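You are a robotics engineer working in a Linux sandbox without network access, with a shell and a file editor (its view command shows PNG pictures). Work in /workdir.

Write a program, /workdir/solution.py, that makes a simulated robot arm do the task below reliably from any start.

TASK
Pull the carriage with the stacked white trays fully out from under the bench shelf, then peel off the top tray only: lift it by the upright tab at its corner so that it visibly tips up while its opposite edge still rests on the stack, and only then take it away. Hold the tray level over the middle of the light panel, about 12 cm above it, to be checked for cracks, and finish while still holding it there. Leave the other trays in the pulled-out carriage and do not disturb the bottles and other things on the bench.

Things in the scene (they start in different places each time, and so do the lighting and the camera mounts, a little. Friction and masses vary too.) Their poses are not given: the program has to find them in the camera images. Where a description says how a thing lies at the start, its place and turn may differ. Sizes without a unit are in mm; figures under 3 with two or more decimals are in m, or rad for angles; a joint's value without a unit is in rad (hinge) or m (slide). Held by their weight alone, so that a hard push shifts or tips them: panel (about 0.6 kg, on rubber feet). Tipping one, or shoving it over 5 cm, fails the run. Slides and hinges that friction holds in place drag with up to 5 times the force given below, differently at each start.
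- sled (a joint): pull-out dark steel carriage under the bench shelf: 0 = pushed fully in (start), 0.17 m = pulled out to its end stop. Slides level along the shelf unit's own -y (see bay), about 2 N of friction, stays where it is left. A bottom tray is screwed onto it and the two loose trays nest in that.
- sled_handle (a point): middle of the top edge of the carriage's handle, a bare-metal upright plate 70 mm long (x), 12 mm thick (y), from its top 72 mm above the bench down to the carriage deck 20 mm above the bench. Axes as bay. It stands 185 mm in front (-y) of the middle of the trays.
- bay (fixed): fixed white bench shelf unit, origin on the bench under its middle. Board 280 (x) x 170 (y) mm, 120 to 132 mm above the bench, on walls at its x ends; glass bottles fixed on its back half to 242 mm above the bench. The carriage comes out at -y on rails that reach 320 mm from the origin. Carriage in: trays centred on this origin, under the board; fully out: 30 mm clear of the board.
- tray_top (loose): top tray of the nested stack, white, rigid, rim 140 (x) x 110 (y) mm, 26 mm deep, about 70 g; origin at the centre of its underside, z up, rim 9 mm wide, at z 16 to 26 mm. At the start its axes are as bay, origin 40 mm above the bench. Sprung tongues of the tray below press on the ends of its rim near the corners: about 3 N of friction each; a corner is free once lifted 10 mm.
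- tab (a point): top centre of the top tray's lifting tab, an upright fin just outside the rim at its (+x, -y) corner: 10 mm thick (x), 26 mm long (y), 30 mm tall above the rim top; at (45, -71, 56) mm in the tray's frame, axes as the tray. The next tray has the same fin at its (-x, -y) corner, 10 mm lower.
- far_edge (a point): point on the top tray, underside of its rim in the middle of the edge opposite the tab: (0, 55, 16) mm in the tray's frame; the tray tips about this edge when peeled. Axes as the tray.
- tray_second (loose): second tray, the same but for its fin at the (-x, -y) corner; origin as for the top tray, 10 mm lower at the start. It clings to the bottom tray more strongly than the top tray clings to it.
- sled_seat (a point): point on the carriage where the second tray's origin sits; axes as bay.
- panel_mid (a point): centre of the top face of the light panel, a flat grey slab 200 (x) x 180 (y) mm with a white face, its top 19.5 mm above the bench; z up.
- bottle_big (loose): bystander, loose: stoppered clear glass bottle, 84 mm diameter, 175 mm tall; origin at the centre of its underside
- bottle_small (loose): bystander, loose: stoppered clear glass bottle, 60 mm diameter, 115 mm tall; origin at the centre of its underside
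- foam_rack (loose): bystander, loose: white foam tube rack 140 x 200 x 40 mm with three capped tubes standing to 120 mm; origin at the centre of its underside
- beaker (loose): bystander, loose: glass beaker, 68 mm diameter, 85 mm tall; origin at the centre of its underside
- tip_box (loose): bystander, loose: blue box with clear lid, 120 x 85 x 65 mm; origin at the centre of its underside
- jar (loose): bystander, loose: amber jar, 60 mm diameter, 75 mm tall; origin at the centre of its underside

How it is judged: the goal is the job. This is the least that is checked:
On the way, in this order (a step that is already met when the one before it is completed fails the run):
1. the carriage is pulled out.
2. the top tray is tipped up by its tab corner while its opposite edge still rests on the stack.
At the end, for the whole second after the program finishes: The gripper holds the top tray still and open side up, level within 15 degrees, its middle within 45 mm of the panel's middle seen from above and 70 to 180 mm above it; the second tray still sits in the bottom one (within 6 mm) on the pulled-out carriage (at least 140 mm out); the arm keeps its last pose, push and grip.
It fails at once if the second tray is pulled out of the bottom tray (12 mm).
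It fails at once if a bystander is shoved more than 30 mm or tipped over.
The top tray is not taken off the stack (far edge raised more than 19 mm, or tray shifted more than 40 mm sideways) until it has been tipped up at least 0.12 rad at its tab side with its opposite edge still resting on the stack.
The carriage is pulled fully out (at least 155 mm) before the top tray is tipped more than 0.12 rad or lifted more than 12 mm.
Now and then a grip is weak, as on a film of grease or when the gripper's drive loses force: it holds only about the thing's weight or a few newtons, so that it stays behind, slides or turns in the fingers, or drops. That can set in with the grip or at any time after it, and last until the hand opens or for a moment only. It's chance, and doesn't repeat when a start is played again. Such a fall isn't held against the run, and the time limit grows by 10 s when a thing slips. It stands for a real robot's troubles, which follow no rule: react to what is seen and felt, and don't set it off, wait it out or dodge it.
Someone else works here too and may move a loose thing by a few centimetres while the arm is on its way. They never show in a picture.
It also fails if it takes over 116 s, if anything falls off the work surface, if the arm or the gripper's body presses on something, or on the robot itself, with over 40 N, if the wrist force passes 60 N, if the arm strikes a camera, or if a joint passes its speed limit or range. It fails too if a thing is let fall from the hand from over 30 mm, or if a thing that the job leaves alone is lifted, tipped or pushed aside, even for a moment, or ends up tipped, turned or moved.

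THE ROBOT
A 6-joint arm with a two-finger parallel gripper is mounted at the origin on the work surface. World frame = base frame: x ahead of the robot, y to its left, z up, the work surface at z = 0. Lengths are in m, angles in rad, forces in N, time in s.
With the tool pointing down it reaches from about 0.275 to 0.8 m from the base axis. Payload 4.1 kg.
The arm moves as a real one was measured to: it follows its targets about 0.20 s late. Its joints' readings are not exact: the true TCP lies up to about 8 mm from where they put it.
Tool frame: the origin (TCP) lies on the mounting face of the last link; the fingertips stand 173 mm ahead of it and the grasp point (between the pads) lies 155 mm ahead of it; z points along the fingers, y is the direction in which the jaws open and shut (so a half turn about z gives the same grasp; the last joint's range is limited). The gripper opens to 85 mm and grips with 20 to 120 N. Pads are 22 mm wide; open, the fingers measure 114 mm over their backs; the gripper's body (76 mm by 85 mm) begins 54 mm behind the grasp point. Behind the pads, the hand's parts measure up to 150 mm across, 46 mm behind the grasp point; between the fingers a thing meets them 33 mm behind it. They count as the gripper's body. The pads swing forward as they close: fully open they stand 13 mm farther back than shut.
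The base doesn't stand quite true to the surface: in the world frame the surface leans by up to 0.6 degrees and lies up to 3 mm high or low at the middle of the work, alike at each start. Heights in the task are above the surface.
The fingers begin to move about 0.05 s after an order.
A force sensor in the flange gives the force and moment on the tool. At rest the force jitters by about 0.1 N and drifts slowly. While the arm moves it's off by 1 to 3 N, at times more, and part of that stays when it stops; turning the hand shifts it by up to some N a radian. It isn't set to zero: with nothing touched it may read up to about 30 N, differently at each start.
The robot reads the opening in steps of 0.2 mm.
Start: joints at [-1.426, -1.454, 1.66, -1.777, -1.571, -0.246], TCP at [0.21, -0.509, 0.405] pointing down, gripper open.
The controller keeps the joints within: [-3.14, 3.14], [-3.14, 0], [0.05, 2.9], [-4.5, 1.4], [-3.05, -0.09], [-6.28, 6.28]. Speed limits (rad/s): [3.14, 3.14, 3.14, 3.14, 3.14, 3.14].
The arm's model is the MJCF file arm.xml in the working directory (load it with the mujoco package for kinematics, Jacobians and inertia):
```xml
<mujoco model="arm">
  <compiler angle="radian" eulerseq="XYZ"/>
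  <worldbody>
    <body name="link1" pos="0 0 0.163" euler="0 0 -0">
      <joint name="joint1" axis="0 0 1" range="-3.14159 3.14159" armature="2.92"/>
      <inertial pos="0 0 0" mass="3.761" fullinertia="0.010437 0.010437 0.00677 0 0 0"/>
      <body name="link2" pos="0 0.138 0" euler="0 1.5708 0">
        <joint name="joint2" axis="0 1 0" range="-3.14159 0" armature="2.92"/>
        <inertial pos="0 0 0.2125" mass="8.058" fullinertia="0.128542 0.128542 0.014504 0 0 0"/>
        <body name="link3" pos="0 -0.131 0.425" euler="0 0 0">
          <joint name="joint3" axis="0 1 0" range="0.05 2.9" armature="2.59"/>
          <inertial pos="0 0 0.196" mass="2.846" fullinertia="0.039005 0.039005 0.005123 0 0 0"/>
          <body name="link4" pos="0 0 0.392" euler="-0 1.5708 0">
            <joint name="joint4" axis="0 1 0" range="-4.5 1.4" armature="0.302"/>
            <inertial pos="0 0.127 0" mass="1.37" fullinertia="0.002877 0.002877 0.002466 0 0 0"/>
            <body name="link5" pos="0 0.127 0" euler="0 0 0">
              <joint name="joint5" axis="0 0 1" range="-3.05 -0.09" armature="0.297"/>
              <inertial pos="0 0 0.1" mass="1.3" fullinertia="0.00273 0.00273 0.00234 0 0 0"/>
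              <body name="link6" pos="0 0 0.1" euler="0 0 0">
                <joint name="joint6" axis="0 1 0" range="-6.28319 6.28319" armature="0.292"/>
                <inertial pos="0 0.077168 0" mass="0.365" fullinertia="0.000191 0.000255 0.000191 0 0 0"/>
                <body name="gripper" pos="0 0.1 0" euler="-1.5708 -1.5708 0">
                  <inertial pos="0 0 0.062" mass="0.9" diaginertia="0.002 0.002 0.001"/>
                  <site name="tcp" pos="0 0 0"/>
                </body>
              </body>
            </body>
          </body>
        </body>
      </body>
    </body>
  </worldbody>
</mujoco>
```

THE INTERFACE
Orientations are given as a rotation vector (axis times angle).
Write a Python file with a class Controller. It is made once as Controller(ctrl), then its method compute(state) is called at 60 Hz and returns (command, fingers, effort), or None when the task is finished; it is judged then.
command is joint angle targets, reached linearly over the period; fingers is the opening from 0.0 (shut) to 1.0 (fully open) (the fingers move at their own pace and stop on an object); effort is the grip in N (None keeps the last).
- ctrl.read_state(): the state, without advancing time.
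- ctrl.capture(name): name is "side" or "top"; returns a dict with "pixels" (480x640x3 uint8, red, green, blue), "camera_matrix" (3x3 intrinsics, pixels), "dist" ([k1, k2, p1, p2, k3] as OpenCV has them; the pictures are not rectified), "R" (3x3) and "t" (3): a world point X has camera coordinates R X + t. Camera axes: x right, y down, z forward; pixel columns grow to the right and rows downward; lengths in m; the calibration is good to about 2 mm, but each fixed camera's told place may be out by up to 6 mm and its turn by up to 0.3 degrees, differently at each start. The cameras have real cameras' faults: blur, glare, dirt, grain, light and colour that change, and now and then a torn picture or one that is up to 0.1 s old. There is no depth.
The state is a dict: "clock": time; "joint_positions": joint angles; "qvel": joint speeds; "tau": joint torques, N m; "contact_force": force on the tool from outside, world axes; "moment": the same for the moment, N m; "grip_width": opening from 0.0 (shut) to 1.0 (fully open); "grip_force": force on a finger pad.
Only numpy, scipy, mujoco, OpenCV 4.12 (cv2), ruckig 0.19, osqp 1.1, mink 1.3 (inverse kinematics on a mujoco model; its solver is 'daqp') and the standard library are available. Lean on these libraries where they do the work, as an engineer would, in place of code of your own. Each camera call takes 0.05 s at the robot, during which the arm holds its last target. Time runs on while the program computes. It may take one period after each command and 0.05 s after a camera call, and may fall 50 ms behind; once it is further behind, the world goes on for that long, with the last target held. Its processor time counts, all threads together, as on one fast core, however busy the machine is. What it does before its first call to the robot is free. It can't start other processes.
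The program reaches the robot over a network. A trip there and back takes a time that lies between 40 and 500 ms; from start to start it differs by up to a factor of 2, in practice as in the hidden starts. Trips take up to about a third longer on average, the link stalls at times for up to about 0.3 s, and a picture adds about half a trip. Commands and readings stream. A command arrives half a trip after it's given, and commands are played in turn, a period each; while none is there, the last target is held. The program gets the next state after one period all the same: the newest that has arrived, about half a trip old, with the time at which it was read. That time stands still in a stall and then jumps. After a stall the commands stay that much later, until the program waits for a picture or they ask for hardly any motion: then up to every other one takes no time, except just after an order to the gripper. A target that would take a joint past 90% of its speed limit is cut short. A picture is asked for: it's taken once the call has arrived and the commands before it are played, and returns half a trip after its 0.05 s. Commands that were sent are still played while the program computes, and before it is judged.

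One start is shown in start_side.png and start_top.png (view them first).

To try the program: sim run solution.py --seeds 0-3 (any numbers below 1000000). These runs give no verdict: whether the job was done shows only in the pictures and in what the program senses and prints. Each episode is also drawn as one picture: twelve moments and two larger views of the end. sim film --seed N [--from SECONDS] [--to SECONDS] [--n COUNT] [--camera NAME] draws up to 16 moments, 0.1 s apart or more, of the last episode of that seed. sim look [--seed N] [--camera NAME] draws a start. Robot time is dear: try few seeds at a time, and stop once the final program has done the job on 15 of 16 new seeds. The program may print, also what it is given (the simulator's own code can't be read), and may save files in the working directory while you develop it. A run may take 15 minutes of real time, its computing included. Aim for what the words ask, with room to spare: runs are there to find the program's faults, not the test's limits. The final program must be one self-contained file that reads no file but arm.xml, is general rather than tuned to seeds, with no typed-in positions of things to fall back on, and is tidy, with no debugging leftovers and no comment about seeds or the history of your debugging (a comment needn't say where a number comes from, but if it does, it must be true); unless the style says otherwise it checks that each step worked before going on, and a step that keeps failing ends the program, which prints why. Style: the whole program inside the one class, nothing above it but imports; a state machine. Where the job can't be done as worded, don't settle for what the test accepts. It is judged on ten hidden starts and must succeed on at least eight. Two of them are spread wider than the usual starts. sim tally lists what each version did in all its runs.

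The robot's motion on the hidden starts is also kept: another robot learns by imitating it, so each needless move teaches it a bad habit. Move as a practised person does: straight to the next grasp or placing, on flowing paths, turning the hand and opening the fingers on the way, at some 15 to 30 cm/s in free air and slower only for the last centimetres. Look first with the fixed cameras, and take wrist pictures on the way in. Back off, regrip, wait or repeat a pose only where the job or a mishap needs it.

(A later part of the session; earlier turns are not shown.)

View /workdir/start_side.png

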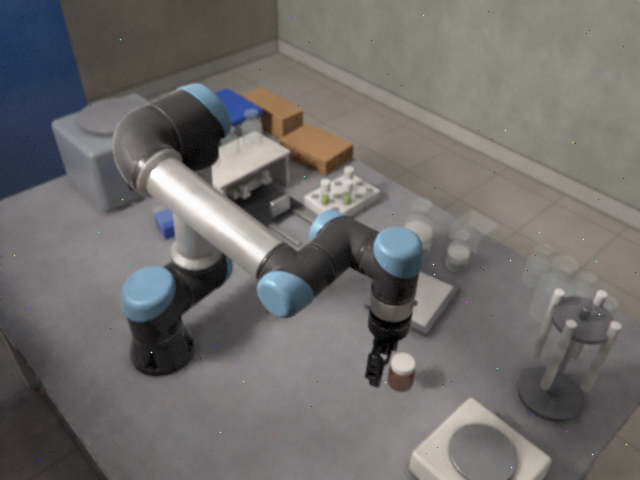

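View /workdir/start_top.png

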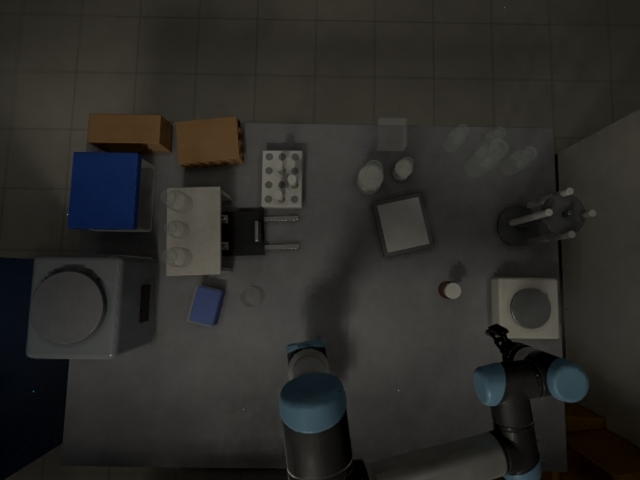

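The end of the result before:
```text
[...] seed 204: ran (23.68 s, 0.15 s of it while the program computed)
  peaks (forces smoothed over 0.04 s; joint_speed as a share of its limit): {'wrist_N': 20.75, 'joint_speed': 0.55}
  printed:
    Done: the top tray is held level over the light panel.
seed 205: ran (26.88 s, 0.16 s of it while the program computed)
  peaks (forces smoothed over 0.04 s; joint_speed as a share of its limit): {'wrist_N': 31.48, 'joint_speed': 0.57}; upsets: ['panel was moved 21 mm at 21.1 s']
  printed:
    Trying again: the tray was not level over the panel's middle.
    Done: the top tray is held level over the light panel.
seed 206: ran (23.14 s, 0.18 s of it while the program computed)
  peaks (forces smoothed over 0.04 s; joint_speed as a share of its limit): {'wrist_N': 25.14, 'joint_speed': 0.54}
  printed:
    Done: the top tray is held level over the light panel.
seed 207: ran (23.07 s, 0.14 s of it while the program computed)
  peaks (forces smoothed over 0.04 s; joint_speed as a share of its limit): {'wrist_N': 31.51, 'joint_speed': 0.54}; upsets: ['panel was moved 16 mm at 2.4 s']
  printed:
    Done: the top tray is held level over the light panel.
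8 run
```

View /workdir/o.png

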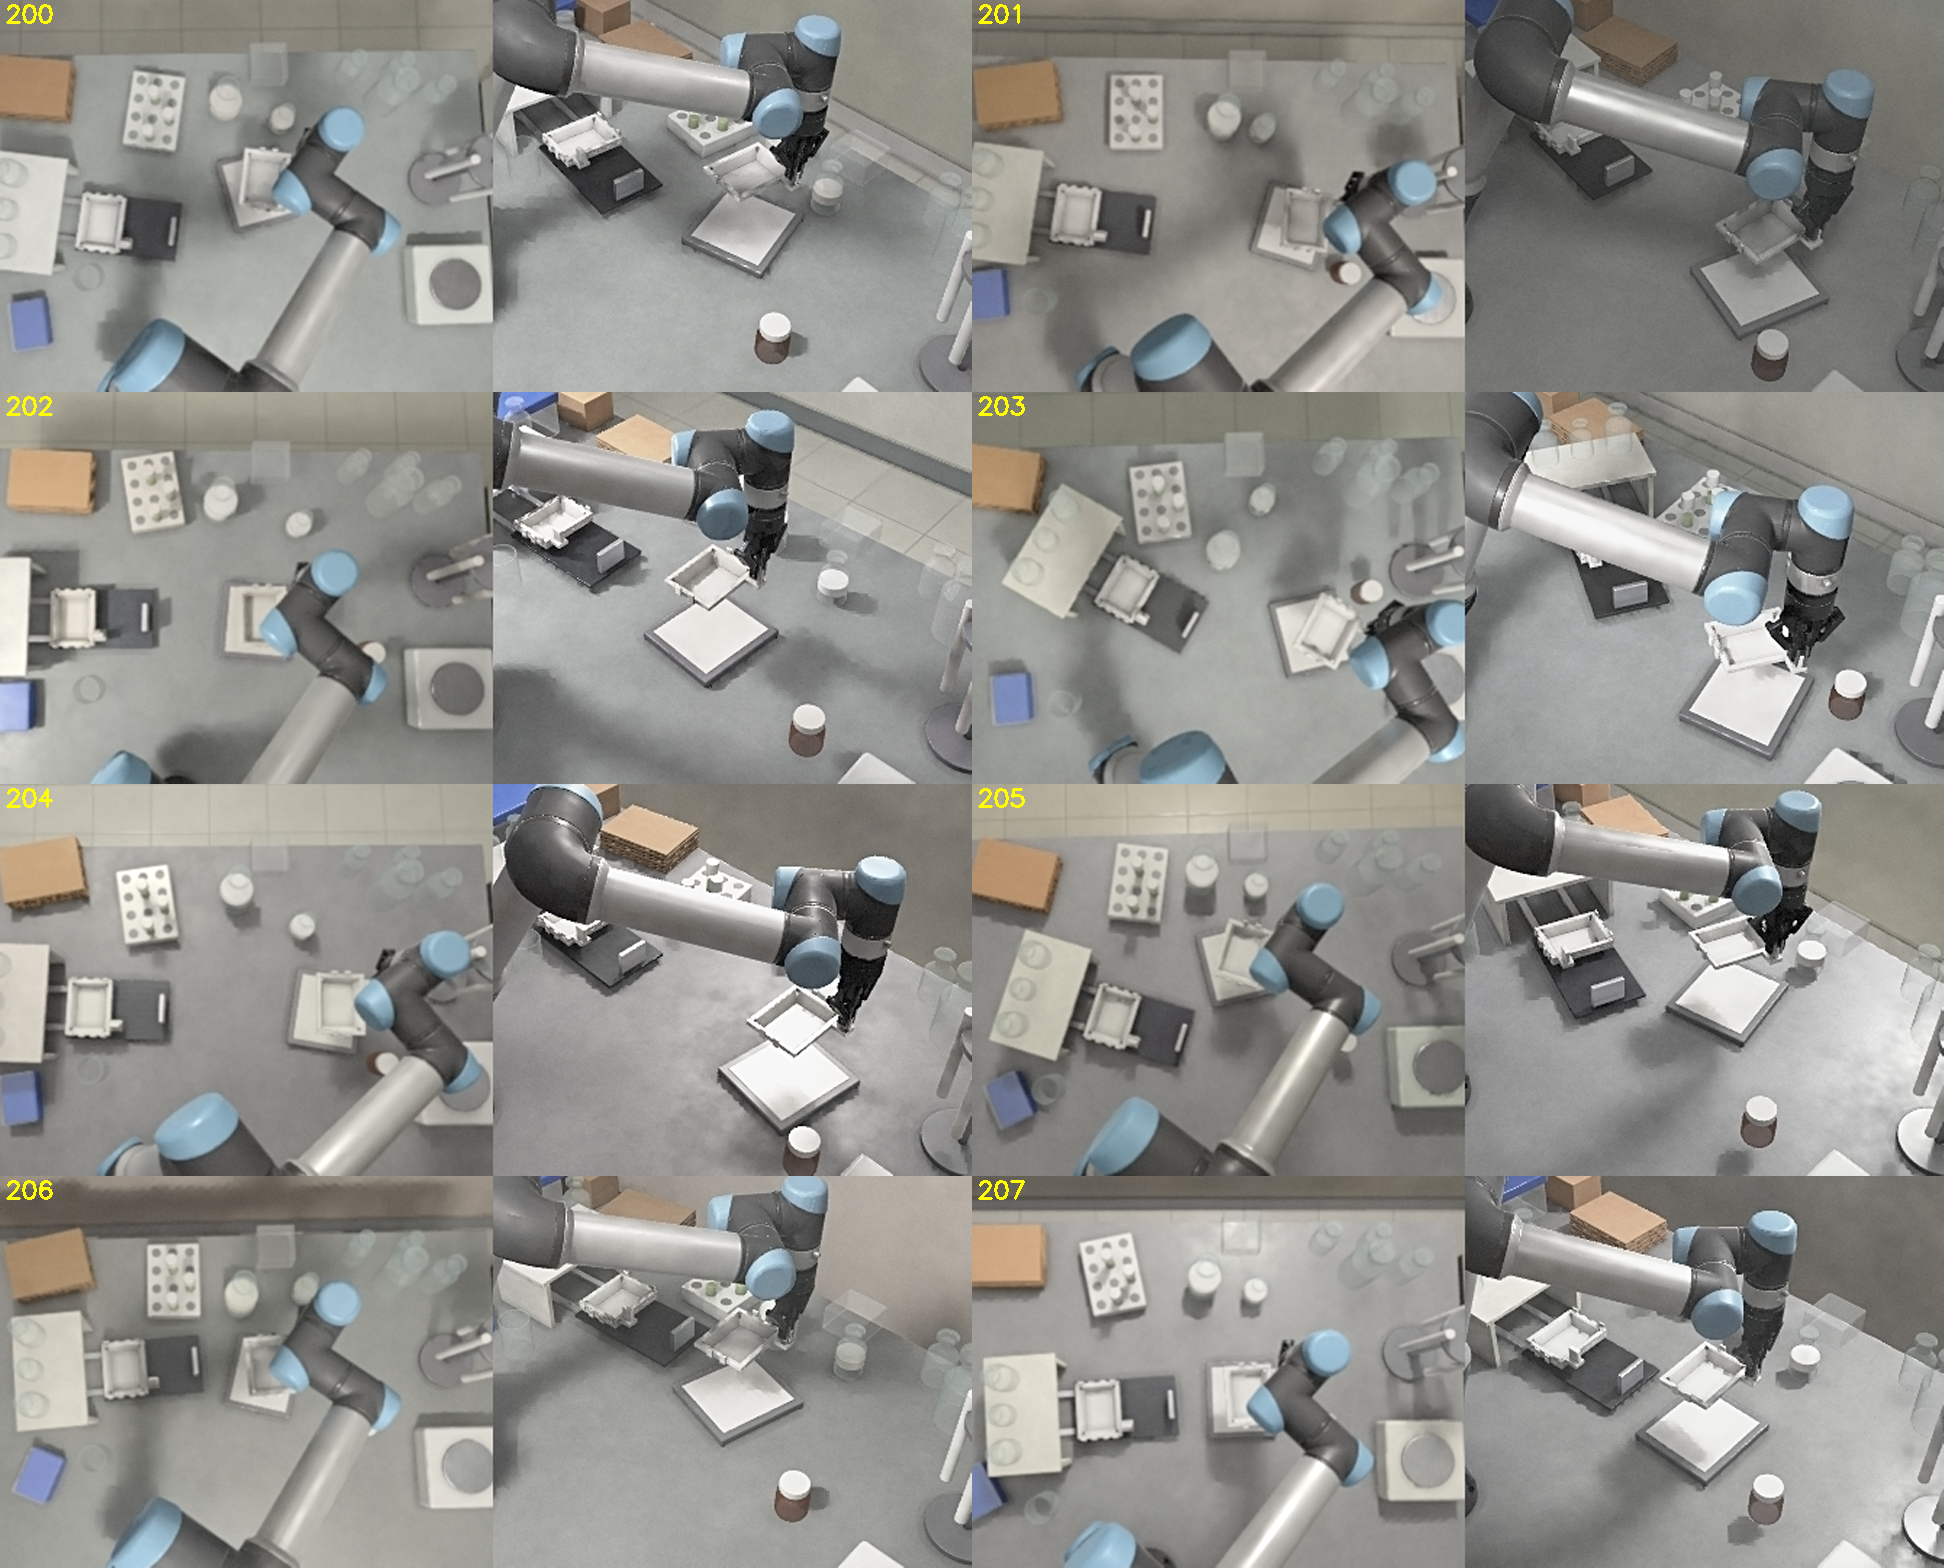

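```bash
cd /workdir && cat solution.py
```

```bash
cd /workdir && sim tally; ls
```

```text
import cv2
import mink
import mujoco
import numpy as np
from ruckig import InputParameter, Ruckig, Trajectory
from scipy.interpolate import BSpline
from scipy.ndimage import map_coordinates
from scipy.optimize import differential_evolution, least_squares
from scipy.spatial.transform import Rotation


class Controller:
    """Pulls out the carriage, peels off the top tray and holds it over the light panel.

    A state machine: each state is a generator that yields once per control period and
    returns the name of the next state. When all goes well they run in this order:

        look, reach_handle, take_handle, pull, reach_tab, take_tab, peel, carry, inspect

    Mishaps lead through find_handle, regrip_tab, set_down and find_tray.
    Poses are 4x4 matrices, lengths are in metres, and "the hand" is its grasp point.
    """

    DT = 1 / 60
    UP = np.array([0.0, 0.0, 1.0])
    ANY_YAW = np.radians(np.arange(-90, 90, 5))
    MAX_TRIES = 6

    # Hand
    GRASP_AHEAD = 0.155
    FULL_WIDTH = 0.085
    LIGHT_GRIP, FIRM_GRIP = 20.0, 100.0
    OUT_OF_VIEW = np.array([0.28, 0.25, 0.35])  # here the arm hides the work from neither camera

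    # Shelf unit and carriage, in the bay's frame
    BOARD, BOARD_TOP = (0.280, 0.170), 0.132
    HANDLE, HANDLE_TOP, HANDLE_Y = (0.070, 0.012), 0.072, -0.185
    RAIL_END, RAIL_TOP, RAIL_X, RAIL_Y = (0.016, 0.100), 0.012, 0.050, -0.270
    TRAVEL = 0.170
    STACK_Z = 0.040

    # Top tray, in its own frame
    RIM, RIM_TOP, RIM_UNDERSIDE = (0.140, 0.110), 0.026, 0.016
    MOUTH, FLOOR, FLOOR_TOP = (0.122, 0.092), (0.096, 0.066), 0.003
    TAB, TAB_FOOT, TAB_TOP = (0.010, 0.026), (0.028, 0.028), 0.056
    TAB_GRASP = np.array([0.045, -0.071, 0.054])
    FAR_EDGE = np.array([0.0, 0.055, 0.016])
    TAB_OPENING = 0.052
    DROOPS = np.radians(np.arange(-21, 61, 3))  # turns in the fingers that are looked for
    PEEL_ANGLE = 0.30
    REST_ANGLE = 0.14  # a freed tray, lowered further, soon bears on the tongues below

    # Light panel
    FRAME, FACE, PANEL_TOP = (0.194, 0.174), (0.170, 0.150), 0.0195
    HOLD_HEIGHT = 0.120

    def __init__(self, ctrl):
        cv2.setNumThreads(1)
        self.ctrl = ctrl
        model = mujoco.MjModel.from_xml_path("arm.xml")
        self.target = mink.Configuration(model)
        self.reading = mink.Configuration(model)
        self.task = mink.FrameTask("tcp", "site", position_cost=1.0, orientation_cost=0.5)
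        self.tray_edges, self.tab_edges = self.tray_model()

        self.goal = None  # commanded pose of the hand
        self.opening, self.effort = self.FULL_WIDTH, self.LIGHT_GRIP
        self.first_view = self.bay = self.panel = self.tray = None
        self.side_shift = np.zeros(3)  # where the side camera sees things, less the top camera
        self.drawn = 0.0  # how far the carriage was out when last seen
        self.stop_y = None  # where the handle will be at the end stop, by feel
        self.grip = None  # pose of the hand in the tray's frame
        self.gripped_width, self.slip_felt = None, False  # a slip changes the width
        self.nested = True  # whether the top tray still lies in the stack
        self.felt_shift = None  # where the arm feels things, less where they are seen
        self.tries = {}
        self.phase, self.steps = "look", None

    def compute(self, state):
        self.sense(state)
        while self.phase != "finished":
            if self.steps is None:
                self.steps = getattr(self, self.phase)()
            try:
                next(self.steps)
                return self.target.q, self.opening / self.FULL_WIDTH, self.effort
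            except StopIteration as end:
                self.phase, self.steps = end.value, None
        return None

    def sense(self, state):
        self.reading.update(np.array(state["joint_positions"]))
        tcp = self.reading.get_transform_frame_to_world("tcp", "site").as_matrix()
        self.hand = tcp @ self.pose([0, 0, self.GRASP_AHEAD])
        self.force = np.array(state["contact_force"])
        self.moment = np.array(state["moment"])
        self.width = state["grip_width"] * self.FULL_WIDTH
        self.pad_force = state["grip_force"]
        if self.gripped_width is not None and abs(self.width - self.gripped_width) > 0.0003:
            self.slip_felt = True
        if self.goal is None:
            self.target.update(self.reading.q)
            self.goal = self.hand

    def retry(self, problem, phase):
        """Names the state that deals with a problem, or ends the run if it keeps recurring."""
        self.tries[problem] = self.tries.get(problem, 0) + 1
        if self.tries[problem] >= self.MAX_TRIES:
            print(f"Giving up after {self.MAX_TRIES} tries: {problem}.")
            return "finished"
        print(f"Trying again: {problem}.")
        return phase

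    # ------------------------------------------------------------------ states of the job

    def look(self):
        yield
        self.first_view = self.snap("top")
        self.bay, self.panel = self.find_bay(self.first_view), self.find_panel(self.first_view)
        if self.bay is None or self.panel is None:
            return self.retry("the shelf unit or the light panel is not to be seen", "look")
        return "reach_handle"

    def reach_handle(self):
        """Comes down a little in front of the handle, so that closing draws the carriage out."""
        hand_y = self.HANDLE_Y - min(self.drawn + 0.012, self.TRAVEL)
        goal = self.bay @ self.pose([0, hand_y, self.HANDLE_TOP - 0.012], roll=np.pi)
        spot = goal[:3, 3]
        via = [spot + 0.19 * self.UP, spot + 0.095 * self.UP]
        yield from self.follow(self.path(via, goal, opening=0.068))
        self.compare_cameras()
        yield from self.settle()
        return "take_handle"

    def take_handle(self):
        """Leaves the handle some play: clamped, it would bind the arm against the rails."""
        hand_y, thickness = self.in_bay(self.goal)[1], self.HANDLE[1]
        offset = yield from self.close_by_feel(self.bay[:3, 1], thickness, thickness + 0.0015,
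                                               speed=0.05, give=(-0.02, 0.0))
        if self.width > thickness + 0.006:
            return self.retry("the fingers do not close around the handle", "find_handle")
        self.stop_y = hand_y + offset - (self.TRAVEL - self.drawn)
        return "pull"

    def pull(self):
        """Pulls briskly to where the end stop is due, then creeps on until it is felt."""
        inward = self.bay[:3, 1]
        stroke = (self.stop_y - self.in_bay(self.goal)[1]) * inward
        drag = []
        for _ in self.follow(self.path([], self.shifted(stroke), speed=0.17)):
            drag.append(self.force @ inward)
            yield
        limit = np.median(drag[len(drag) // 2:]) + 6.0
        for _ in range(self.periods(7.0)):
            hand_y = self.in_bay(self.hand)[1]
            handle_y = hand_y + (self.width - self.HANDLE[1]) / 2
            if self.force @ inward > limit and handle_y < self.stop_y + 0.005:
                self.tray = self.bay @ self.pose([0, handle_y - self.HANDLE_Y, self.STACK_Z])
                return "reach_tab"
            if self.width > 0.025 or hand_y < self.stop_y - 0.012:
                break
            # The target never runs far ahead of the arm, which bounds the push on the stop.
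            if hand_y - self.in_bay(self.goal)[1] < 0.0025:
                self.command(self.shifted(-0.004 * self.DT * inward))
            yield
        return self.retry("the carriage does not come to its end stop", "find_handle")

    def reach_tab(self):
        self.opening = self.TAB_OPENING
        self.grip = self.tab_grip()
        goal = self.tray @ self.grip
        here, spot = self.goal[:3, 3], goal[:3, 3]
        via = [here + 0.05 * self.UP, here + 0.08 * self.UP, spot + 0.05 * self.UP]
        yield from self.follow(self.path(via, goal, speed=0.16, turn=(0.12, 0.85)))
        yield from self.settle()
        return "take_tab"

    def take_tab(self):
        first = self.felt_shift is None
        yield from self.close_by_feel(self.tray[:3, 0], self.TAB[0], 0.0, speed=0.03,
                                      give=(-0.02, 0.02) if first else (0.0, 0.0))
        self.tray = self.goal @ np.linalg.inv(self.grip)
        if first:
            self.felt_shift = self.tray[:3, 3] - self.stack_pose()[:3, 3]
        if self.width > 2 * self.TAB[0]:
            self.tray = self.tray @ self.pose(0.008 * self.UP)
            return self.retry("the fingers close on the tab's foot", "regrip_tab")
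        self.effort = self.FIRM_GRIP
        yield
        if first:  # while the grip tightens
            self.update_panel(self.snap("side"))
        yield from self.wait(self.holding_firmly, 0.4 if first else 1.2)
        if not self.holding():
            return self.retry("the fingers miss the tab", "find_tray")
        if not self.holding_firmly():
            return self.retry("the grip on the tab is weak", "regrip_tab")
        return "peel" if self.nested else "carry"

    def peel(self):
        """Swings the tab up about the tray's far edge.

        The tab rises so far that, if it is still in the fingers, the tray must have tipped.
        """
        arc = [(self.tipped(self.tray, share * self.PEEL_ANGLE) @ self.grip, 0.0)
               for share in self.timing(self.PEEL_ANGLE, 0.35, 1.0)]
        yield from self.follow(arc, self.holding_firmly)
        yield from self.settle(0.005)
        if not self.holding_firmly():
            return self.retry("the tab slips from the fingers", "regrip_tab")
        return "carry"

    def carry(self):
        self.gripped_width, self.slip_felt = self.width, False
        goal = self.hold_pose() @ self.grip
        here, spot = self.goal[:3, 3], goal[:3, 3]
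        crest = spot[2] + min(0.04, 0.2 * np.linalg.norm((spot - here)[:2]))
        rise = (crest - here[2]) * self.UP
        via = [here + 0.55 * rise, here + rise, [*spot[:2], crest]]
        yield from self.follow(self.path(via, goal, accel=0.25, turn=(0.12, 0.65)), self.holding)
        yield from self.settle()
        return "inspect"

    def inspect(self):
        """Checks that the tray is held firmly, level and over the panel's middle."""
        if self.holding():
            view = self.snap("side")
            droop = self.held_droop(view)
            self.update_panel(view)
            yield
        if not self.holding():
            return self.retry("the tray has dropped", "find_tray")
        self.grip = self.drooped_grip(droop)
        if -self.grip[2, 2] < np.cos(np.radians(25)) or not self.holding_firmly():
            return self.retry("the tray hangs badly in the fingers", "set_down")
        goal = self.hold_pose() @ self.grip
        if droop == 0 and np.linalg.norm((goal - self.goal)[:3, 3]) < 0.01:
            print("Done: the top tray is held level over the light panel.")
            return "finished"
        yield from self.follow(self.path([], goal, speed=0.1, accel=0.25, turn=(0.0, 1.0)))
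        yield from self.settle()
        return self.retry("the tray was not level over the panel's middle", "inspect")

    # ------------------------------------------------------------------ states for mishaps

    def find_handle(self):
        yield from self.step_aside()
        view = self.snap("top")
        slides = np.arange(0.0, self.TRAVEL + 1e-4, 0.001)
        poses = np.array([self.bay @ self.pose([0, self.HANDLE_Y - slide, 0]) for slide in slides])
        sides = self.sides(self.HANDLE, self.HANDLE_TOP)
        edges = np.array([[*a, *b, 0, 0, 0, 1] for a, b in sides])
        self.drawn = slides[self.edge_score(view, poses, edges).argmax()]
        return "reach_handle"

    def regrip_tab(self):
        """Takes a fresh hold; a tray tipped up in the fingers is first laid back on its tongues."""
        flat = self.tipped(self.tray, -self.tilt(self.tray))
        lowered = self.tipped(flat, self.REST_ANGLE) @ self.grip
        if self.nested and self.holding() and self.goal[2, 3] > lowered[2, 3]:
            self.tray = self.tipped(flat, self.REST_ANGLE / 2)
            yield from self.follow(self.path([], lowered, speed=0.06, turn=(0.0, 1.0)))
            yield from self.settle(0.003)
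        yield from self.let_go()
        yield from self.follow(self.path([], self.tray @ self.grip, speed=0.08, turn=(0.0, 1.0)))
        yield from self.settle(0.003)
        return "take_tab"

    def set_down(self):
        """Draws the tray down onto the panel in slack fingers, in which it turns flat."""
        flat = self.hold_pose()
        flat[2, 3] = self.PANEL_TOP + 0.006
        goal = flat @ self.tab_grip(like=self.grip)
        via = [goal[:3, 3] + 0.07 * self.UP + 0.04 * flat[:3, 1]]
        yield from self.follow(self.path(via, goal, speed=0.08, accel=0.25, turn=(0.0, 0.4),
                                         opening=self.TAB[0] - 0.0005))
        yield from self.settle(0.004)
        return "find_tray"

    def find_tray(self):
        yield from self.step_aside()
        top, side = self.snap("top"), self.snap("side")
        self.update_panel(top)
        seen = self.locate_tray(top, side)
        if seen is None:
            return self.retry("the tray is not to be found open side up", "find_tray")
        self.nested = np.linalg.norm((seen - self.stack_pose())[:3, 3]) < 0.02
        self.tray = self.pose(self.felt_shift) @ seen
        self.grip = self.tab_grip(like=np.linalg.inv(self.tray) @ self.goal)
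        goal = self.tray @ self.grip
        spot, normal = goal[:3, 3], self.tray[:3, 2]
        via = [[*spot[:2], self.goal[2, 3]], spot + 0.12 * normal, spot + 0.05 * normal]
        yield from self.follow(self.path(via, goal, accel=0.25, turn=(0.0, 0.6)))
        yield from self.settle()
        return "take_tab"

    # ------------------------------------------------------------------ geometry

    @staticmethod
    def pose(position=(0, 0, 0), yaw=0.0, roll=0.0, pitch=0.0):
        """One pose, or a stack of them if the arguments are arrays."""
        angles = np.stack(np.broadcast_arrays(roll, pitch, yaw), axis=-1)
        shape = np.broadcast_shapes(angles.shape, np.shape(position))[:-1]
        matrix = np.tile(np.eye(4), (*shape, 1, 1))
        matrix[..., :3, :3] = Rotation.from_euler("xyz", angles).as_matrix()
        matrix[..., :3, 3] = position
        return matrix

    @staticmethod
    def heading(pose):
        return np.arctan2(pose[1, 0], pose[0, 0])

    @staticmethod
    def tilt(tray):
        """The angle by which a tray's tab side stands higher than its far side."""
        return -np.arcsin(tray[2, 1])

    def in_bay(self, pose):
        return (pose[:3, 3] - self.bay[:3, 3]) @ self.bay[:3, :3]

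    def shifted(self, step):
        return self.pose(step) @ self.goal

    def tipped(self, tray, angle):
        """A tray's pose with its tab side raised by angle about its far edge."""
        return tray @ self.pose(self.FAR_EDGE, roll=-angle) @ self.pose(-self.FAR_EDGE)
< truncated lines 326-460 >
...DT, 0.02 * self.DT)
                moved += step
                self.command(self.shifted(step * axis))
            yield
            closed = self.width < thickness + 0.0025 or self.pad_force > 0.9 * self.LIGHT_GRIP
            if closed and abs(left) < 1e-6:
                break
        return offset or 0.0

    # ------------------------------------------------------------------ vision: pictures and edges

    def snap(self, name):
        """An undistorted grey picture, its edge directions and its 3x4 projection matrix."""
        shot = self.ctrl.capture(name)
        lens = np.array(shot["camera_matrix"], float)
        grey = cv2.cvtColor(shot["pixels"], cv2.COLOR_RGB2GRAY).astype(np.float32)
        grey = cv2.undistort(grey, lens, np.array(shot["dist"], float))
        grey = cv2.GaussianBlur(grey, (0, 0), 0.7)
        levels = np.log(grey + 8)
        gx, gy = cv2.Sobel(levels, -1, 1, 0), cv2.Sobel(levels, -1, 0, 1)
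        strongest = cv2.dilate(cv2.magnitude(gx, gy), np.ones((3, 3))) + 0.15
        matrix = lens @ np.c_[shot["R"], shot["t"]]
        if name == "side":
            matrix = matrix @ self.pose(self.side_shift)
        return {"grey": grey, "levels": levels, "matrix": matrix,
                "edges": cv2.merge([gx / strongest, gy / strongest])}

    @staticmethod
    def project(view, pose, points):
        matrix = view["matrix"] @ pose
        image = points @ np.swapaxes(matrix[..., :3], -1, -2) + matrix[..., None, :, 3]
        return image[..., :2] / image[..., 2:]

    @staticmethod
    def sides(size, z, centre=(0.0, 0.0)):
        """A level rectangle's sides. Seen from above, an edge has its brighter side on its left."""
        corners = np.array([[1, -1], [1, 1], [-1, 1], [-1, -1]]) * size / 2 + centre
        corners = np.c_[corners, [z] * 4]
        return list(zip(corners, np.roll(corners, -1, axis=0)))

    def outline(self, size, z, centre=(0.0, 0.0)):
        """Rows of point and tangent, about 8 mm apart, around a bright level rectangle."""
        rows = []
        for a, b in self.sides(size, z, centre):
            length = np.linalg.norm(b - a)
            count = max(1, round(length / 0.008))
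            rows += [[*(a + (b - a) * (i + 0.5) / count), *(b - a) / length] for i in range(count)]
        return np.array(rows)

    def refine(self, view, outline, start):
        """Fits a level pose (x, y, yaw) to an outline; also gives the share of it that agrees."""
        points, tangents = outline[:, :3], outline[:, 3:]

        def place(params):
            return self.pose([params[0], params[1], 0], params[2])

        def misfit(params):
            gaps = self.project(view, place(params), points) - found
            return (gaps * normals).sum(1) - params[3]

        params = np.array([*start, 0.0])  # the last is the bloom of overexposure, in pixels
        limits = np.array([np.inf, np.inf, np.inf, 1.3])
        for reach in (4, 2.5, 2.5):
            pixels = self.project(view, place(params), points)
            along = self.project(view, place(params), points + 1e-3 * tangents) - pixels
            normals = along[:, ::-1] * [1, -1] / np.linalg.norm(along, axis=1, keepdims=True)
            offsets = np.arange(-reach, reach + 0.01, 0.25)
            lines = pixels + offsets[:, None, None] * normals
            inner, outer = (map_coordinates(view["grey"], (lines + side * normals).T[::-1],
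                                            order=1, mode="nearest") for side in (0.7, -0.7))
            found = pixels + offsets[(inner - outer).argmax(1), None] * normals
            params = least_squares(misfit, params, loss="cauchy", f_scale=0.4,
                                   x_scale=[0.003, 0.003, 0.02, 1.0], bounds=(-limits, limits)).x
        distinct = (inner - outer).max(1) > 0.03 * np.median(inner)
        return place(params), np.mean(distinct & (np.abs(misfit(params)) < 0.8))

    def rectangles(self, view, rings, z, centre, span, yaws, slack=0, avoid=()):
        """The (x, y, yaw) at which concentric level rectangles best match the picture.

        Each ring is a size and a sign: +1 if it is brighter inside, -1 if darker. Each side
        may be slack cells out of place. Spots near those in avoid are passed over.
        """
        cell = 0.0045
        count = int(span / cell)
        spread = np.ones((1, 2 * slack + 1))
        found = []
        for yaw in yaws:
            plane = self.pose([*centre, z], yaw) @ self.pose([-span / 2, -span / 2, 0])
            warp = (view["matrix"] @ plane)[:, [0, 1, 3]] * [cell, cell, 1]
            image = cv2.warpPerspective(view["levels"], warp, (count, count),
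                                        flags=cv2.INTER_LINEAR | cv2.WARP_INVERSE_MAP,
                                        borderMode=cv2.BORDER_REPLICATE)
            gx, gy = cv2.Sobel(image, -1, 1, 0), cv2.Sobel(image, -1, 0, 1)
            norm = cv2.magnitude(gx, gy) + 0.24
            sides = np.zeros((4, count, count), np.float32)
            for size, sign in rings:
                hx, hy = (round(side / 2 / cell) for side in size)
                ex = sign * cv2.blur(gx / norm, (1, 2 * hy - 1))
                ey = sign * cv2.blur(gy / norm, (2 * hx - 1, 1))
                sides[0, :, hx:] += cv2.dilate(ex, spread)[:, :-hx]
                sides[1, :, :-hx] += cv2.dilate(-ex, spread)[:, hx:]
                sides[2, hy:] += cv2.dilate(ey, spread.T)[:-hy]
                sides[3, :-hy] += cv2.dilate(-ey, spread.T)[hy:]
            scores = sides.min(0) + sides.mean(0)
            for x, y, _ in avoid:
                i, j = np.linalg.solve(plane, [x, y, z, 1])[:2] / cell
                cv2.circle(scores, (round(i), round(j)), 8, 0.0, cv2.FILLED)
            _, score, _, (i, j) = cv2.minMaxLoc(scores)
            found.append((score, *(plane @ [i * cell, j * cell, 0, 1])[:2], yaw))
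        return max(found)[1:]

    def search_bench(self, view, size, z):
        """Looks for a bright rectangle at any turn, wherever the arm can reach."""
        return self.rectangles(view, [(size, 1)], z, (0.5, 0.0), 1.4, self.ANY_YAW)

    def edge_score(self, view, poses, edges):
        """How well a model's edges lie on the picture's, from 0 to 1, for a stack of poses.

        Each row of edges is: start, end, the way it must be seen from (or zeros), weight.
        """
        a, b = (self.project(view, poses, edges[:, i:i + 3]).astype(np.float32) for i in (0, 3))
        along = b - a
        lengths = np.linalg.norm(along, axis=-1, keepdims=True) + 1e-6
        normals = along[..., ::-1] * [1, -1] / lengths
        steps = np.linspace(0.06, 0.94, 10, dtype=np.float32)
        pixels = (a[:, :, None] + steps[:, None] * along[:, :, None]).reshape(len(poses), -1, 2)
        found = cv2.remap(view["edges"], pixels, None, cv2.INTER_LINEAR)
        match = (found.reshape(*a.shape[:2], -1, 2).mean(2) * normals).sum(-1)
        camera = -np.linalg.solve(view["matrix"][:, :3], view["matrix"][:, 3])
        sight = np.einsum("nij,ni->nj", poses[:, :3, :3], camera - poses[:, :3, 3])
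        weights = edges[:, 9] * (sight @ edges[:, 6:9].T >= 0)
        return (np.maximum(match, -0.5 * match) * weights).sum(1) / weights.sum(1)

    # ------------------------------------------------------------------ vision: the things

    def find_bay(self, view):
        x, y, yaw = self.search_bench(view, self.BOARD, self.BOARD_TOP)
        rails = [self.outline(self.RAIL_END, self.RAIL_TOP, (side * self.RAIL_X, self.RAIL_Y))
                 for side in (-1, 1)]
        outline = np.vstack([self.outline(self.BOARD, self.BOARD_TOP),
                             self.outline(self.HANDLE, self.HANDLE_TOP, (0, self.HANDLE_Y)), *rails])
        fits = [self.refine(view, outline, (x, y, yaw + flip)) for flip in (0, np.pi)]
        bay, agreement = max(fits, key=lambda fit: fit[1])
        return bay if agreement > 0.72 else None

    def find_panel(self, view, near=None):
        """Goes by the white face, or by the frame around it when glare makes that white too."""
        best, needed = None, 0.75 if near is None else 0.55
        for size in (self.FACE, self.FRAME):
            if near is None:
                guess = self.search_bench(view, size, self.PANEL_TOP)
            else:
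                yaws = self.heading(near) + np.radians(np.arange(-28, 29, 4))
                guess = self.rectangles(view, [(size, 1)], self.PANEL_TOP, near[:2, 3], 0.36, yaws)
            panel, agreement = self.refine(view, self.outline(size, self.PANEL_TOP), guess)
            if agreement > needed:
                best, needed = panel, agreement + 0.05
            if needed >= 1:
                break
        return best

    def update_panel(self, view):
        """Takes note if someone has moved the panel."""
        panel = self.find_panel(view, self.panel)
        if panel is not None and np.linalg.norm((panel - self.panel)[:3, 3]) > 0.013:
            self.panel = panel

    def compare_cameras(self):
        """Trues the side camera to the top one, by the panel as both see it at the same time."""
        top, side = self.snap("top"), self.snap("side")
        self.update_panel(top)
        from_side = self.find_panel(side, self.panel)
        if from_side is not None:
            self.side_shift += (from_side - self.panel)[:3, 3]

    def tray_model(self):
        """The edges of the top tray's body and of its tab, in the form edge_score takes."""
        rows, anywhere = [], np.zeros(3)
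        loops = zip(self.sides(self.RIM, self.RIM_TOP), self.sides(self.RIM, self.RIM_UNDERSIDE),
                    self.sides(self.MOUTH, self.RIM_TOP), self.sides(self.FLOOR, self.FLOOR_TOP))
        for rim, underside, mouth, floor in loops:
            out = np.cross(rim[1] - rim[0], self.UP) / np.linalg.norm(rim[1] - rim[0])
            rows += [[*rim[0], *rim[1], *anywhere, 1.0],
                     [*underside[0], *underside[1], *(out - 0.3 * self.UP), 0.5],
                     [*mouth[1], *mouth[0], *anywhere, 1.0],
                     [*floor[0], *floor[1], *(0.55 * self.UP - out), 0.7]]
        right, _, left, front = self.sides(self.TAB_FOOT, self.RIM_TOP, self.TAB_GRASP[:2])
        fin = self.sides(self.TAB, self.TAB_TOP, self.TAB_GRASP[:2])[::2]
        tab = [[*a, *b, *anywhere, 0.4] for a, b in (right, left, front)]
        return np.array(rows), np.array(tab + [[*a, *b, *anywhere, 0.2] for a, b in fin])

    def nudges(self, reach):
        """A grid of small level shifts, 3 mm apart."""
        steps = np.arange(-reach, reach + 1e-4, 0.003)
        return self.pose(np.array([[x, y, 0] for x in steps for y in steps]))

    def droop_scores(self, view):
        """How well the held tray fits the picture at each of the angles DROOPS."""
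        trays = self.shifted(-self.felt_shift) @ np.linalg.inv(self.drooped_grip(self.DROOPS))
        poses = (self.nudges(0.012) @ trays[:, None]).reshape(-1, 4, 4)
        edges = np.vstack([self.tray_edges, self.tab_edges])
        return self.edge_score(view, poses, edges).reshape(len(self.DROOPS), -1).max(1)

    def held_droop(self, side):
        """The angle by which the held tray has clearly turned in the fingers, far edge down."""
        scores = self.droop_scores(side)
        if abs(self.DROOPS[scores.argmax()]) > np.radians(14):
            # A steep tray shows nearly edge-on from the side, where stray edges fit it too.
            scores = scores + self.droop_scores(self.snap("top"))
        unturned = scores[np.abs(self.DROOPS) < np.radians(4)].max()
        margin = 0.03 if self.slip_felt else 0.06
        return self.DROOPS[scores.argmax()] if scores.max() > unturned + margin else 0.0

    def fit_tray(self, views, edges, guess):
        """How well the tray fits both cameras' pictures near a guess, and its full pose there."""
        x, y, yaw = guess
        corners = np.array([[*a[:2], 0, 1] for a, _ in self.sides(self.FLOOR, 0)]).T

        def place(params):
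            return self.pose(params[:3].T, *params[3:]) @ self.pose(-self.RIM_TOP * self.UP)

        def cost(params):
            poses = place(params)
            lowest = (poses @ corners)[:, 2].min(1)
            sunk = np.maximum(0, -lowest - 0.002)
            afloat = np.maximum(0, lowest - self.PANEL_TOP - 0.003)
            fit = np.mean([self.edge_score(view, poses, edges) for view in views], axis=0)
            return 10 * sunk + 2 * afloat - fit

        bounds = [(x - 0.018, x + 0.018), (y - 0.018, y + 0.018), (0.022, 0.09),
                  (yaw - 0.2, yaw + 0.2), (-0.4, 0.4), (-0.4, 0.4)]
        best = differential_evolution(cost, bounds, popsize=20, maxiter=70, tol=0.003, rng=0,
                                      strategy="rand1bin", mutation=(0.3, 0.7), recombination=0.9,
                                      polish=False, vectorized=True, updating="deferred")
        return -best.fun, place(best.x)

    def tab_score(self, top, tray):
        """How clearly the tab shows where the top tray, lying so, would have it."""
        return self.edge_score(top, self.nudges(0.006) @ tray, self.tab_edges).max()

    def is_new(self, top, tray):
        """Whether a tray's edges show at this pose, where none did at the start."""
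        now, then = (self.edge_score(view, tray[None], self.tray_edges)[0]
                     for view in (top, self.first_view))
        return now > then + 0.15

    def locate_tray(self, top, side):
        """The top tray's pose, in the stack or elsewhere; None unless it lies open side up."""
        stack = self.stack_pose()
        if self.tab_score(top, stack) > 0.4:
            return stack
        rings = [(self.RIM, 1), (self.MOUTH, -1), (self.FLOOR, 1)]
        halfway = (stack + self.panel)[:2, 3] / 2
        guesses = [(*stack[:2, 3], 0.0)]
        for _ in range(3):
            guesses.append(self.rectangles(top, rings, 0.04, halfway, 0.9, self.ANY_YAW,
                                           slack=1, avoid=guesses))
        fits = [self.fit_tray((top, side), self.tray_edges, guess) for guess in guesses[1:]]
        fits = [(score, tray) for score, tray in fits
                if np.linalg.norm((tray - stack)[:2, 3]) > 0.03 and self.is_new(top, tray)]
        score, tray = max(fits, key=lambda fit: fit[0], default=(0.0, None))
        if score < 0.35:
            return None
        # The outline is the same either way round, and upside down, where the tab is mirrored.
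        ways = tray @ self.pose(yaw=np.array([0, np.pi]))
        mirrored = ways @ self.pose([-2 * self.TAB_GRASP[0], 0, 0])
        tabs = [self.tab_score(top, way) for way in (*ways, *mirrored)]
        if max(tabs[:2]) < max(0.25, max(tabs[2:]) - 0.1):
            return None
        tray = ways[np.argmax(tabs[:2])]
        guess = (*(tray @ [0, 0, self.RIM_TOP, 1])[:2], self.heading(tray))
        return self.fit_tray((top, side), np.vstack([self.tray_edges, self.tab_edges]), guess)[1]
```

```text
versions 1-3: 15 runs
version 4, exp.py: 3 runs, on seeds 1-3; peak wrist force 39 N, highest fall 0 mm, largest shift of a thing to be left alone 0 mm
version 5, dev.py: 4 runs, on seeds 4-7; peak wrist force 31 N, highest fall 0 mm, largest shift of a thing to be left alone 0 mm
version 6, dev.py: 4 runs, on seeds 8-11; peak wrist force 29 N, highest fall 96 mm, largest shift of a thing to be left alone 0 mm
version 7, dev.py: 6 runs, on seeds 12-17; peak wrist force 30 N, highest fall 0 mm, largest shift of a thing to be left alone 0 mm
version 8, dev.py: 5 runs, on seeds 18-22; peak wrist force 28 N, highest fall 88 mm, largest shift of a thing to be left alone 2 mm
version 9, dev.py: 3 runs, on seeds 23-25; peak wrist force 46 N, highest fall 119 mm, largest shift of a thing to be left alone 0 mm
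version 10, dev.py: 4 runs, on seeds 26-29; peak wrist force 32 N, highest fall 52 mm, largest shift of a thing to be left alone 0 mm
version 11, dev.py: 2 runs, on seeds 30-31; peak wrist force 27 N, highest fall 0 mm, largest shift of a thing to be left alone 0 mm
version 12, solution.py: 8 runs, on seeds 100-107; peak wrist force 34 N, highest fall 0 mm, largest shift of a thing to be left alone 0 mm
version 13, dev.py: 1 runs, on seeds 105; peak wrist force 26 N, highest fall 0 mm, largest shift of a thing to be left alone 0 mm
version 14, dev.py: 1 runs, on seeds 105; peak wrist force 28 N, highest fall 0 mm, largest shift of a thing to be left alone 0 mm
version 15, solution.py as it stands: 8 runs, on seeds 200-207; peak wrist force 32 N, highest fall 0 mm, largest shift of a thing to be left alone 0 mm
arm.xml
cap.py
data
dbg_tail.py
dev.py
droop
drop_tail.py
drops
ends.py
exp.py
held
ld.py
mk.py
mk2.py
o.png
o2.png
pics
pics.py
plot.py
pv.py
pw.py
show.py
solution.py
start_side.png
start_top.png
t1.py
t10.py
t11.py
t2.py
t3.py
t4.py
t5.py
t6.py
t7.py
t8.py
t9.py
v1.py
v2.py
v3.py
v4.py
```

```bash
cd /workdir && sed -n 322,462p solution.py; ls pics | head -80; ls data | head -60; cat ends.py; cat drop_tail.py
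```

```bash
cd /workdir && grep -l "seed" /tmp/bash_jobs.*/*/stdout 2>/dev/null | xargs ls -tr | xargs grep -l -E "seed (8|9|10|11)\b" | head; cat pics.py
```

```text

    def tipped(self, tray, angle):
        """A tray's pose with its tab side raised by angle about its far edge."""
        return tray @ self.pose(self.FAR_EDGE, roll=-angle) @ self.pose(-self.FAR_EDGE)

    def tab_grip(self, like=None):
        """The hand's pose on the tab, in the tray's frame: of the two, the one nearer to like."""
        side = -1 if like is None or like[0, 1] < 0 else 1
        return self.pose(self.TAB_GRASP, yaw=side * np.pi / 2, roll=np.pi)

    def drooped_grip(self, droop):
        """The hand's pose in the frame of a tray that has turned far edge down in the fingers."""
        pivot = self.pose(self.grip[:3, 3])
        return pivot @ self.pose(roll=droop) @ np.linalg.inv(pivot) @ self.grip

    def stack_pose(self):
        return self.bay @ self.pose([0, -self.TRAVEL, self.STACK_Z])

    def hold_pose(self):
        middle = self.panel[:2, 3] + self.felt_shift[:2]
        return self.pose([*middle, self.PANEL_TOP + self.HOLD_HEIGHT], self.heading(self.bay))

    def holding(self):
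        return self.width > 0.004

    def holding_firmly(self):
        return self.holding() and self.pad_force > 0.5 * self.FIRM_GRIP

    # ------------------------------------------------------------------ motion

    def periods(self, seconds):
        return int(seconds / self.DT)

    def command(self, goal):
        self.goal = goal
        self.task.set_target(mink.SE3.from_matrix(goal @ self.pose([0, 0, -self.GRASP_AHEAD])))
        for _ in range(2):
            velocity = mink.solve_ik(self.target, [self.task], self.DT, "daqp", damping=1e-6)
            self.target.integrate_inplace(velocity, self.DT)

    def timing(self, length, speed, accel):
        """Share of the way covered at each period of a jerk-limited move."""
        request = InputParameter(1)
        request.current_position, request.target_position = [0.0], [length]
        request.max_velocity, request.max_acceleration = [speed], [accel]
        request.max_jerk = [4 * accel]
        move = Trajectory(1)
        Ruckig(1).calculate(request, move)
        times = np.linspace(0, move.duration, self.periods(move.duration) + 2)[1:]
        return np.array([move.at_time(t)[0][0] for t in times]) / length

    def path(self, via, goal, speed=0.27, accel=0.45, turn=(0.0, 0.75), opening=None):
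        """Poses and openings, one per period, along a spline shaped by the via points.

        The hand turns (at 1 rad/s at most, on average) and opens in the part of the time
        given by turn.
        """
        points = np.array([self.goal[:3, 3], *via, goal[:3, 3]])
        degree = min(3, len(points) - 1)
        knots = np.r_[[0] * degree, np.linspace(0, 1, len(points) - degree + 1), [1] * degree]
        curve = BSpline(knots, points, degree)(np.linspace(0, 1, 1000))
        along = np.r_[0, np.cumsum(np.linalg.norm(np.diff(curve, axis=0), axis=1))]
        shares = self.timing(max(along[-1], 1e-4), speed, accel)
        twist = Rotation.from_matrix(goal[:3, :3] @ self.goal[:3, :3].T).as_rotvec()
        angle = np.linalg.norm(twist)
        count = max(len(shares), self.periods(max(angle, np.sqrt(angle)) / (turn[1] - turn[0])))
        clock = np.linspace(0, 1, count + 1)[1:]
        shares = np.interp(clock, np.linspace(0, 1, len(shares) + 1), np.r_[0, shares])
        blend = np.clip((clock - turn[0]) / (turn[1] - turn[0]), 0, 1)
        blend = blend * blend * (3 - 2 * blend)
        poses = self.pose(np.array([np.interp(shares * along[-1], along, c) for c in curve.T]).T)
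        turns = Rotation.from_rotvec(np.outer(blend, twist)).as_matrix()
        poses[:, :3, :3] = turns @ self.goal[:3, :3]
        change = 0.0 if opening is None else opening - self.opening
        return list(zip(poses, self.opening + blend * change))

    def follow(self, path, going_well=lambda: True):
        """Plays a path, and brakes as soon as going_well() says no."""
        velocity = np.zeros(3)
        for goal, self.opening in path:
            if not going_well():
                for fade in np.linspace(1, 0, self.periods(0.3)):
                    self.command(self.shifted(fade * velocity))
                    yield
                return
            velocity = (goal - self.goal)[:3, 3]
            self.command(goal)
            yield

    def wait(self, condition, seconds):
        for _ in range(self.periods(seconds)):
            if condition():
                return
            yield

    def settle(self, tolerance=0.0015):
        """Waits until the delayed readings show that the arm has arrived."""
        scale = [0.03, 0.03, 0.03, 1.0]  # metres per radian, so that a turn counts too
        yield from self.wait(lambda: np.linalg.norm((self.hand - self.goal) * scale) < tolerance,
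                             2.0)

    def let_go(self):
        self.opening, self.effort = self.TAB_OPENING, self.LIGHT_GRIP
        yield from self.wait(lambda: self.width > 0.035, 2.0)

    def step_aside(self):
        """Opens the hand, draws it up and takes the arm out of the cameras' way."""
        here = self.goal[:3, 3]
        if np.linalg.norm(here - self.OUT_OF_VIEW) < 0.01:
            yield
            return
        yield from self.let_go()
        via = [[*here[:2], (here[2] + self.OUT_OF_VIEW[2]) / 2], [*here[:2], self.OUT_OF_VIEW[2]],
               [np.hypot(*self.OUT_OF_VIEW[:2]), 0.0, self.OUT_OF_VIEW[2]]]
        goal = self.pose(self.OUT_OF_VIEW, self.heading(self.goal), np.pi)
        yield from self.follow(self.path(via, goal, turn=(0.2, 0.8)))
        yield from self.settle(0.02)

    def close_by_feel(self, axis, thickness, opening, speed, give):
        """Closes on a plate and returns how far off centre it stood along axis.

        That follows from the width at which the first finger touches it. The hand moves
        over by this offset, as far as the range give allows.
        """
        lever = np.cross(self.goal[:3, 2], axis)
        moments, width_before = [self.moment @ lever], self.width
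        offset, moved, left = None, 0.0, 0.0
        for _ in range(self.periods(4.0)):
            self.opening = max(opening, self.opening - speed * self.DT)
            if offset is None:
                push = self.moment @ lever - np.median(moments[-15:])
                if abs(push) > 0.12:
                    touch_width = (self.width + width_before) / 2
                    offset = np.sign(push) * max(0.0, touch_width - thickness) / 2
                moments.append(self.moment @ lever)
                width_before = self.width
            if offset is not None:
                left = np.clip(offset, *give) - moved
                step = np.clip(left, -0.02 * self.DT, 0.02 * self.DT)
                moved += step
                self.command(self.shifted(step * axis))
film_12_0.png
film_12_1.png
film_12_10.png
film_12_11.png
film_12_2.png
film_12_3.png
film_12_4.png
film_12_5.png
film_12_6.png
film_12_7.png
film_12_8.png
film_12_9.png
film_14_0.png
film_14_1.png
film_15_0.png
film_18_1.png
film_18_2.png
film_18_3.png
film_22_4.png
film_22_5.png
film_22_6.png
film_22_7.png
film_26_10.png
film_26_11.png
film_26_8.png
film_26_9.png
film_32_12.png
film_32_13.png
film_32_14.png
film_32_15.png
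film_32_16.png
film_32_17.png
film_37_18.png
film_37_19.png
film_37_20.png
film_37_21.png
film_37_22.png
film_40_23.png
film_40_24.png
film_40_25.png
film_44_26.png
film_44_27.png
film_44_28.png
film_44_29.png
film_46_30.png
film_46_31.png
film_54_100.png
film_54_101.png
film_54_102.png
film_54_103.png
film_54_104.png
film_54_105.png
film_54_106.png
film_54_107.png
film_55_105.png
film_56_105.png
film_64_200.png
film_64_201.png
film_64_202.png
film_64_203.png
film_64_204.png
film_64_205.png
film_64_206.png
film_64_207.png
look_1.png
look_2.png
look_3.png
part_0_6.png
e_417.pkl
e_449.pkl
e_532.pkl
e_560.pkl
l_417.pkl
l_449.pkl
l_532.pkl
l_560.pkl
r_53_38.pkl
s0.pkl
s1.pkl
s10.pkl
s11.pkl
s2.pkl
s3.pkl
s4.pkl
s5.pkl
s6.pkl
s7.pkl
s8.pkl
s9.pkl
import sys,glob,cv2,numpy as np
T=[]
for s in sys.argv[1:]:
    im=cv2.imread(sorted(glob.glob(f'pics/film_*_{s}.png'))[-1])[675:]
    t=np.hstack([im[100:330,160:490],im[110:400,780:1110][:290][30:260]]) if 0 else np.hstack([im[80:350,160:500],im[110:380,780:1110]])
    t=cv2.resize(t,None,fx=1.45,fy=1.45,interpolation=2);cv2.putText(t,s,(5,22),0,.8,(0,255,255),2);T.append(t)
cv2.imwrite('o.png',np.vstack([np.hstack(T[i:i+2]) for i in range(0,len(T),2)]))

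_Dbg=Controller
class Controller(_Dbg):
    def carry(s):
        n=0;k=int(70+ (s.bay[0,3]*1e4%1)*0+np.random.default_rng(int(s.bay[0,3]*200)).uniform(0,1)*190);print('loosen at',k)
        for _ in super().carry():
            n+=1
            if n>k: s._loose=True
            yield
            if not s.holding(): break
        s._loose=True
        for _ in range(60): yield
        s.snap('side');s.snap('top')
        here=s.goal[:3,3]
        yield from s.follow(s.path([here+.15*s.UP],s.pose([.28,.25,.35],yaw=s.heading(s.goal),roll=np.pi)))
        yield from s.settle()
        s.snap('side');s.snap('top');yield
        return 'finished'
    def _hook(s,r):
        if r is not None and getattr(s,'_loose',0): return r[0],.0103/.085,20.
        return r
```

```text
import sys,pickle,numpy as np,cv2,v3
d=pickle.load(open(sys.argv[1],'rb'));T=[]
for tag,k,c,p,R,w in d['pics'][1:]:
    u=v3.proj(c,p).astype(int);h=60
    im=cv2.getRectSubPix(c['pixels'],(2*h,2*h),(float(u[0]),float(u[1]))).astype(float)
    im=(255*np.clip(im/np.percentile(im,99.5),0,1)**.7).astype(np.uint8)
    T.append(cv2.resize(im,None,fx=3.5,fy=3.5,interpolation=cv2.INTER_CUBIC))
cv2.imwrite('o.png',np.vstack([np.hstack(T[0::2]),np.hstack(T[1::2])])[...,::-1])
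grep: drops: Is a directory
grep: held: Is a directory
grep: droop: Is a directory
grep: data: Is a directory
grep: pics: Is a directory
```

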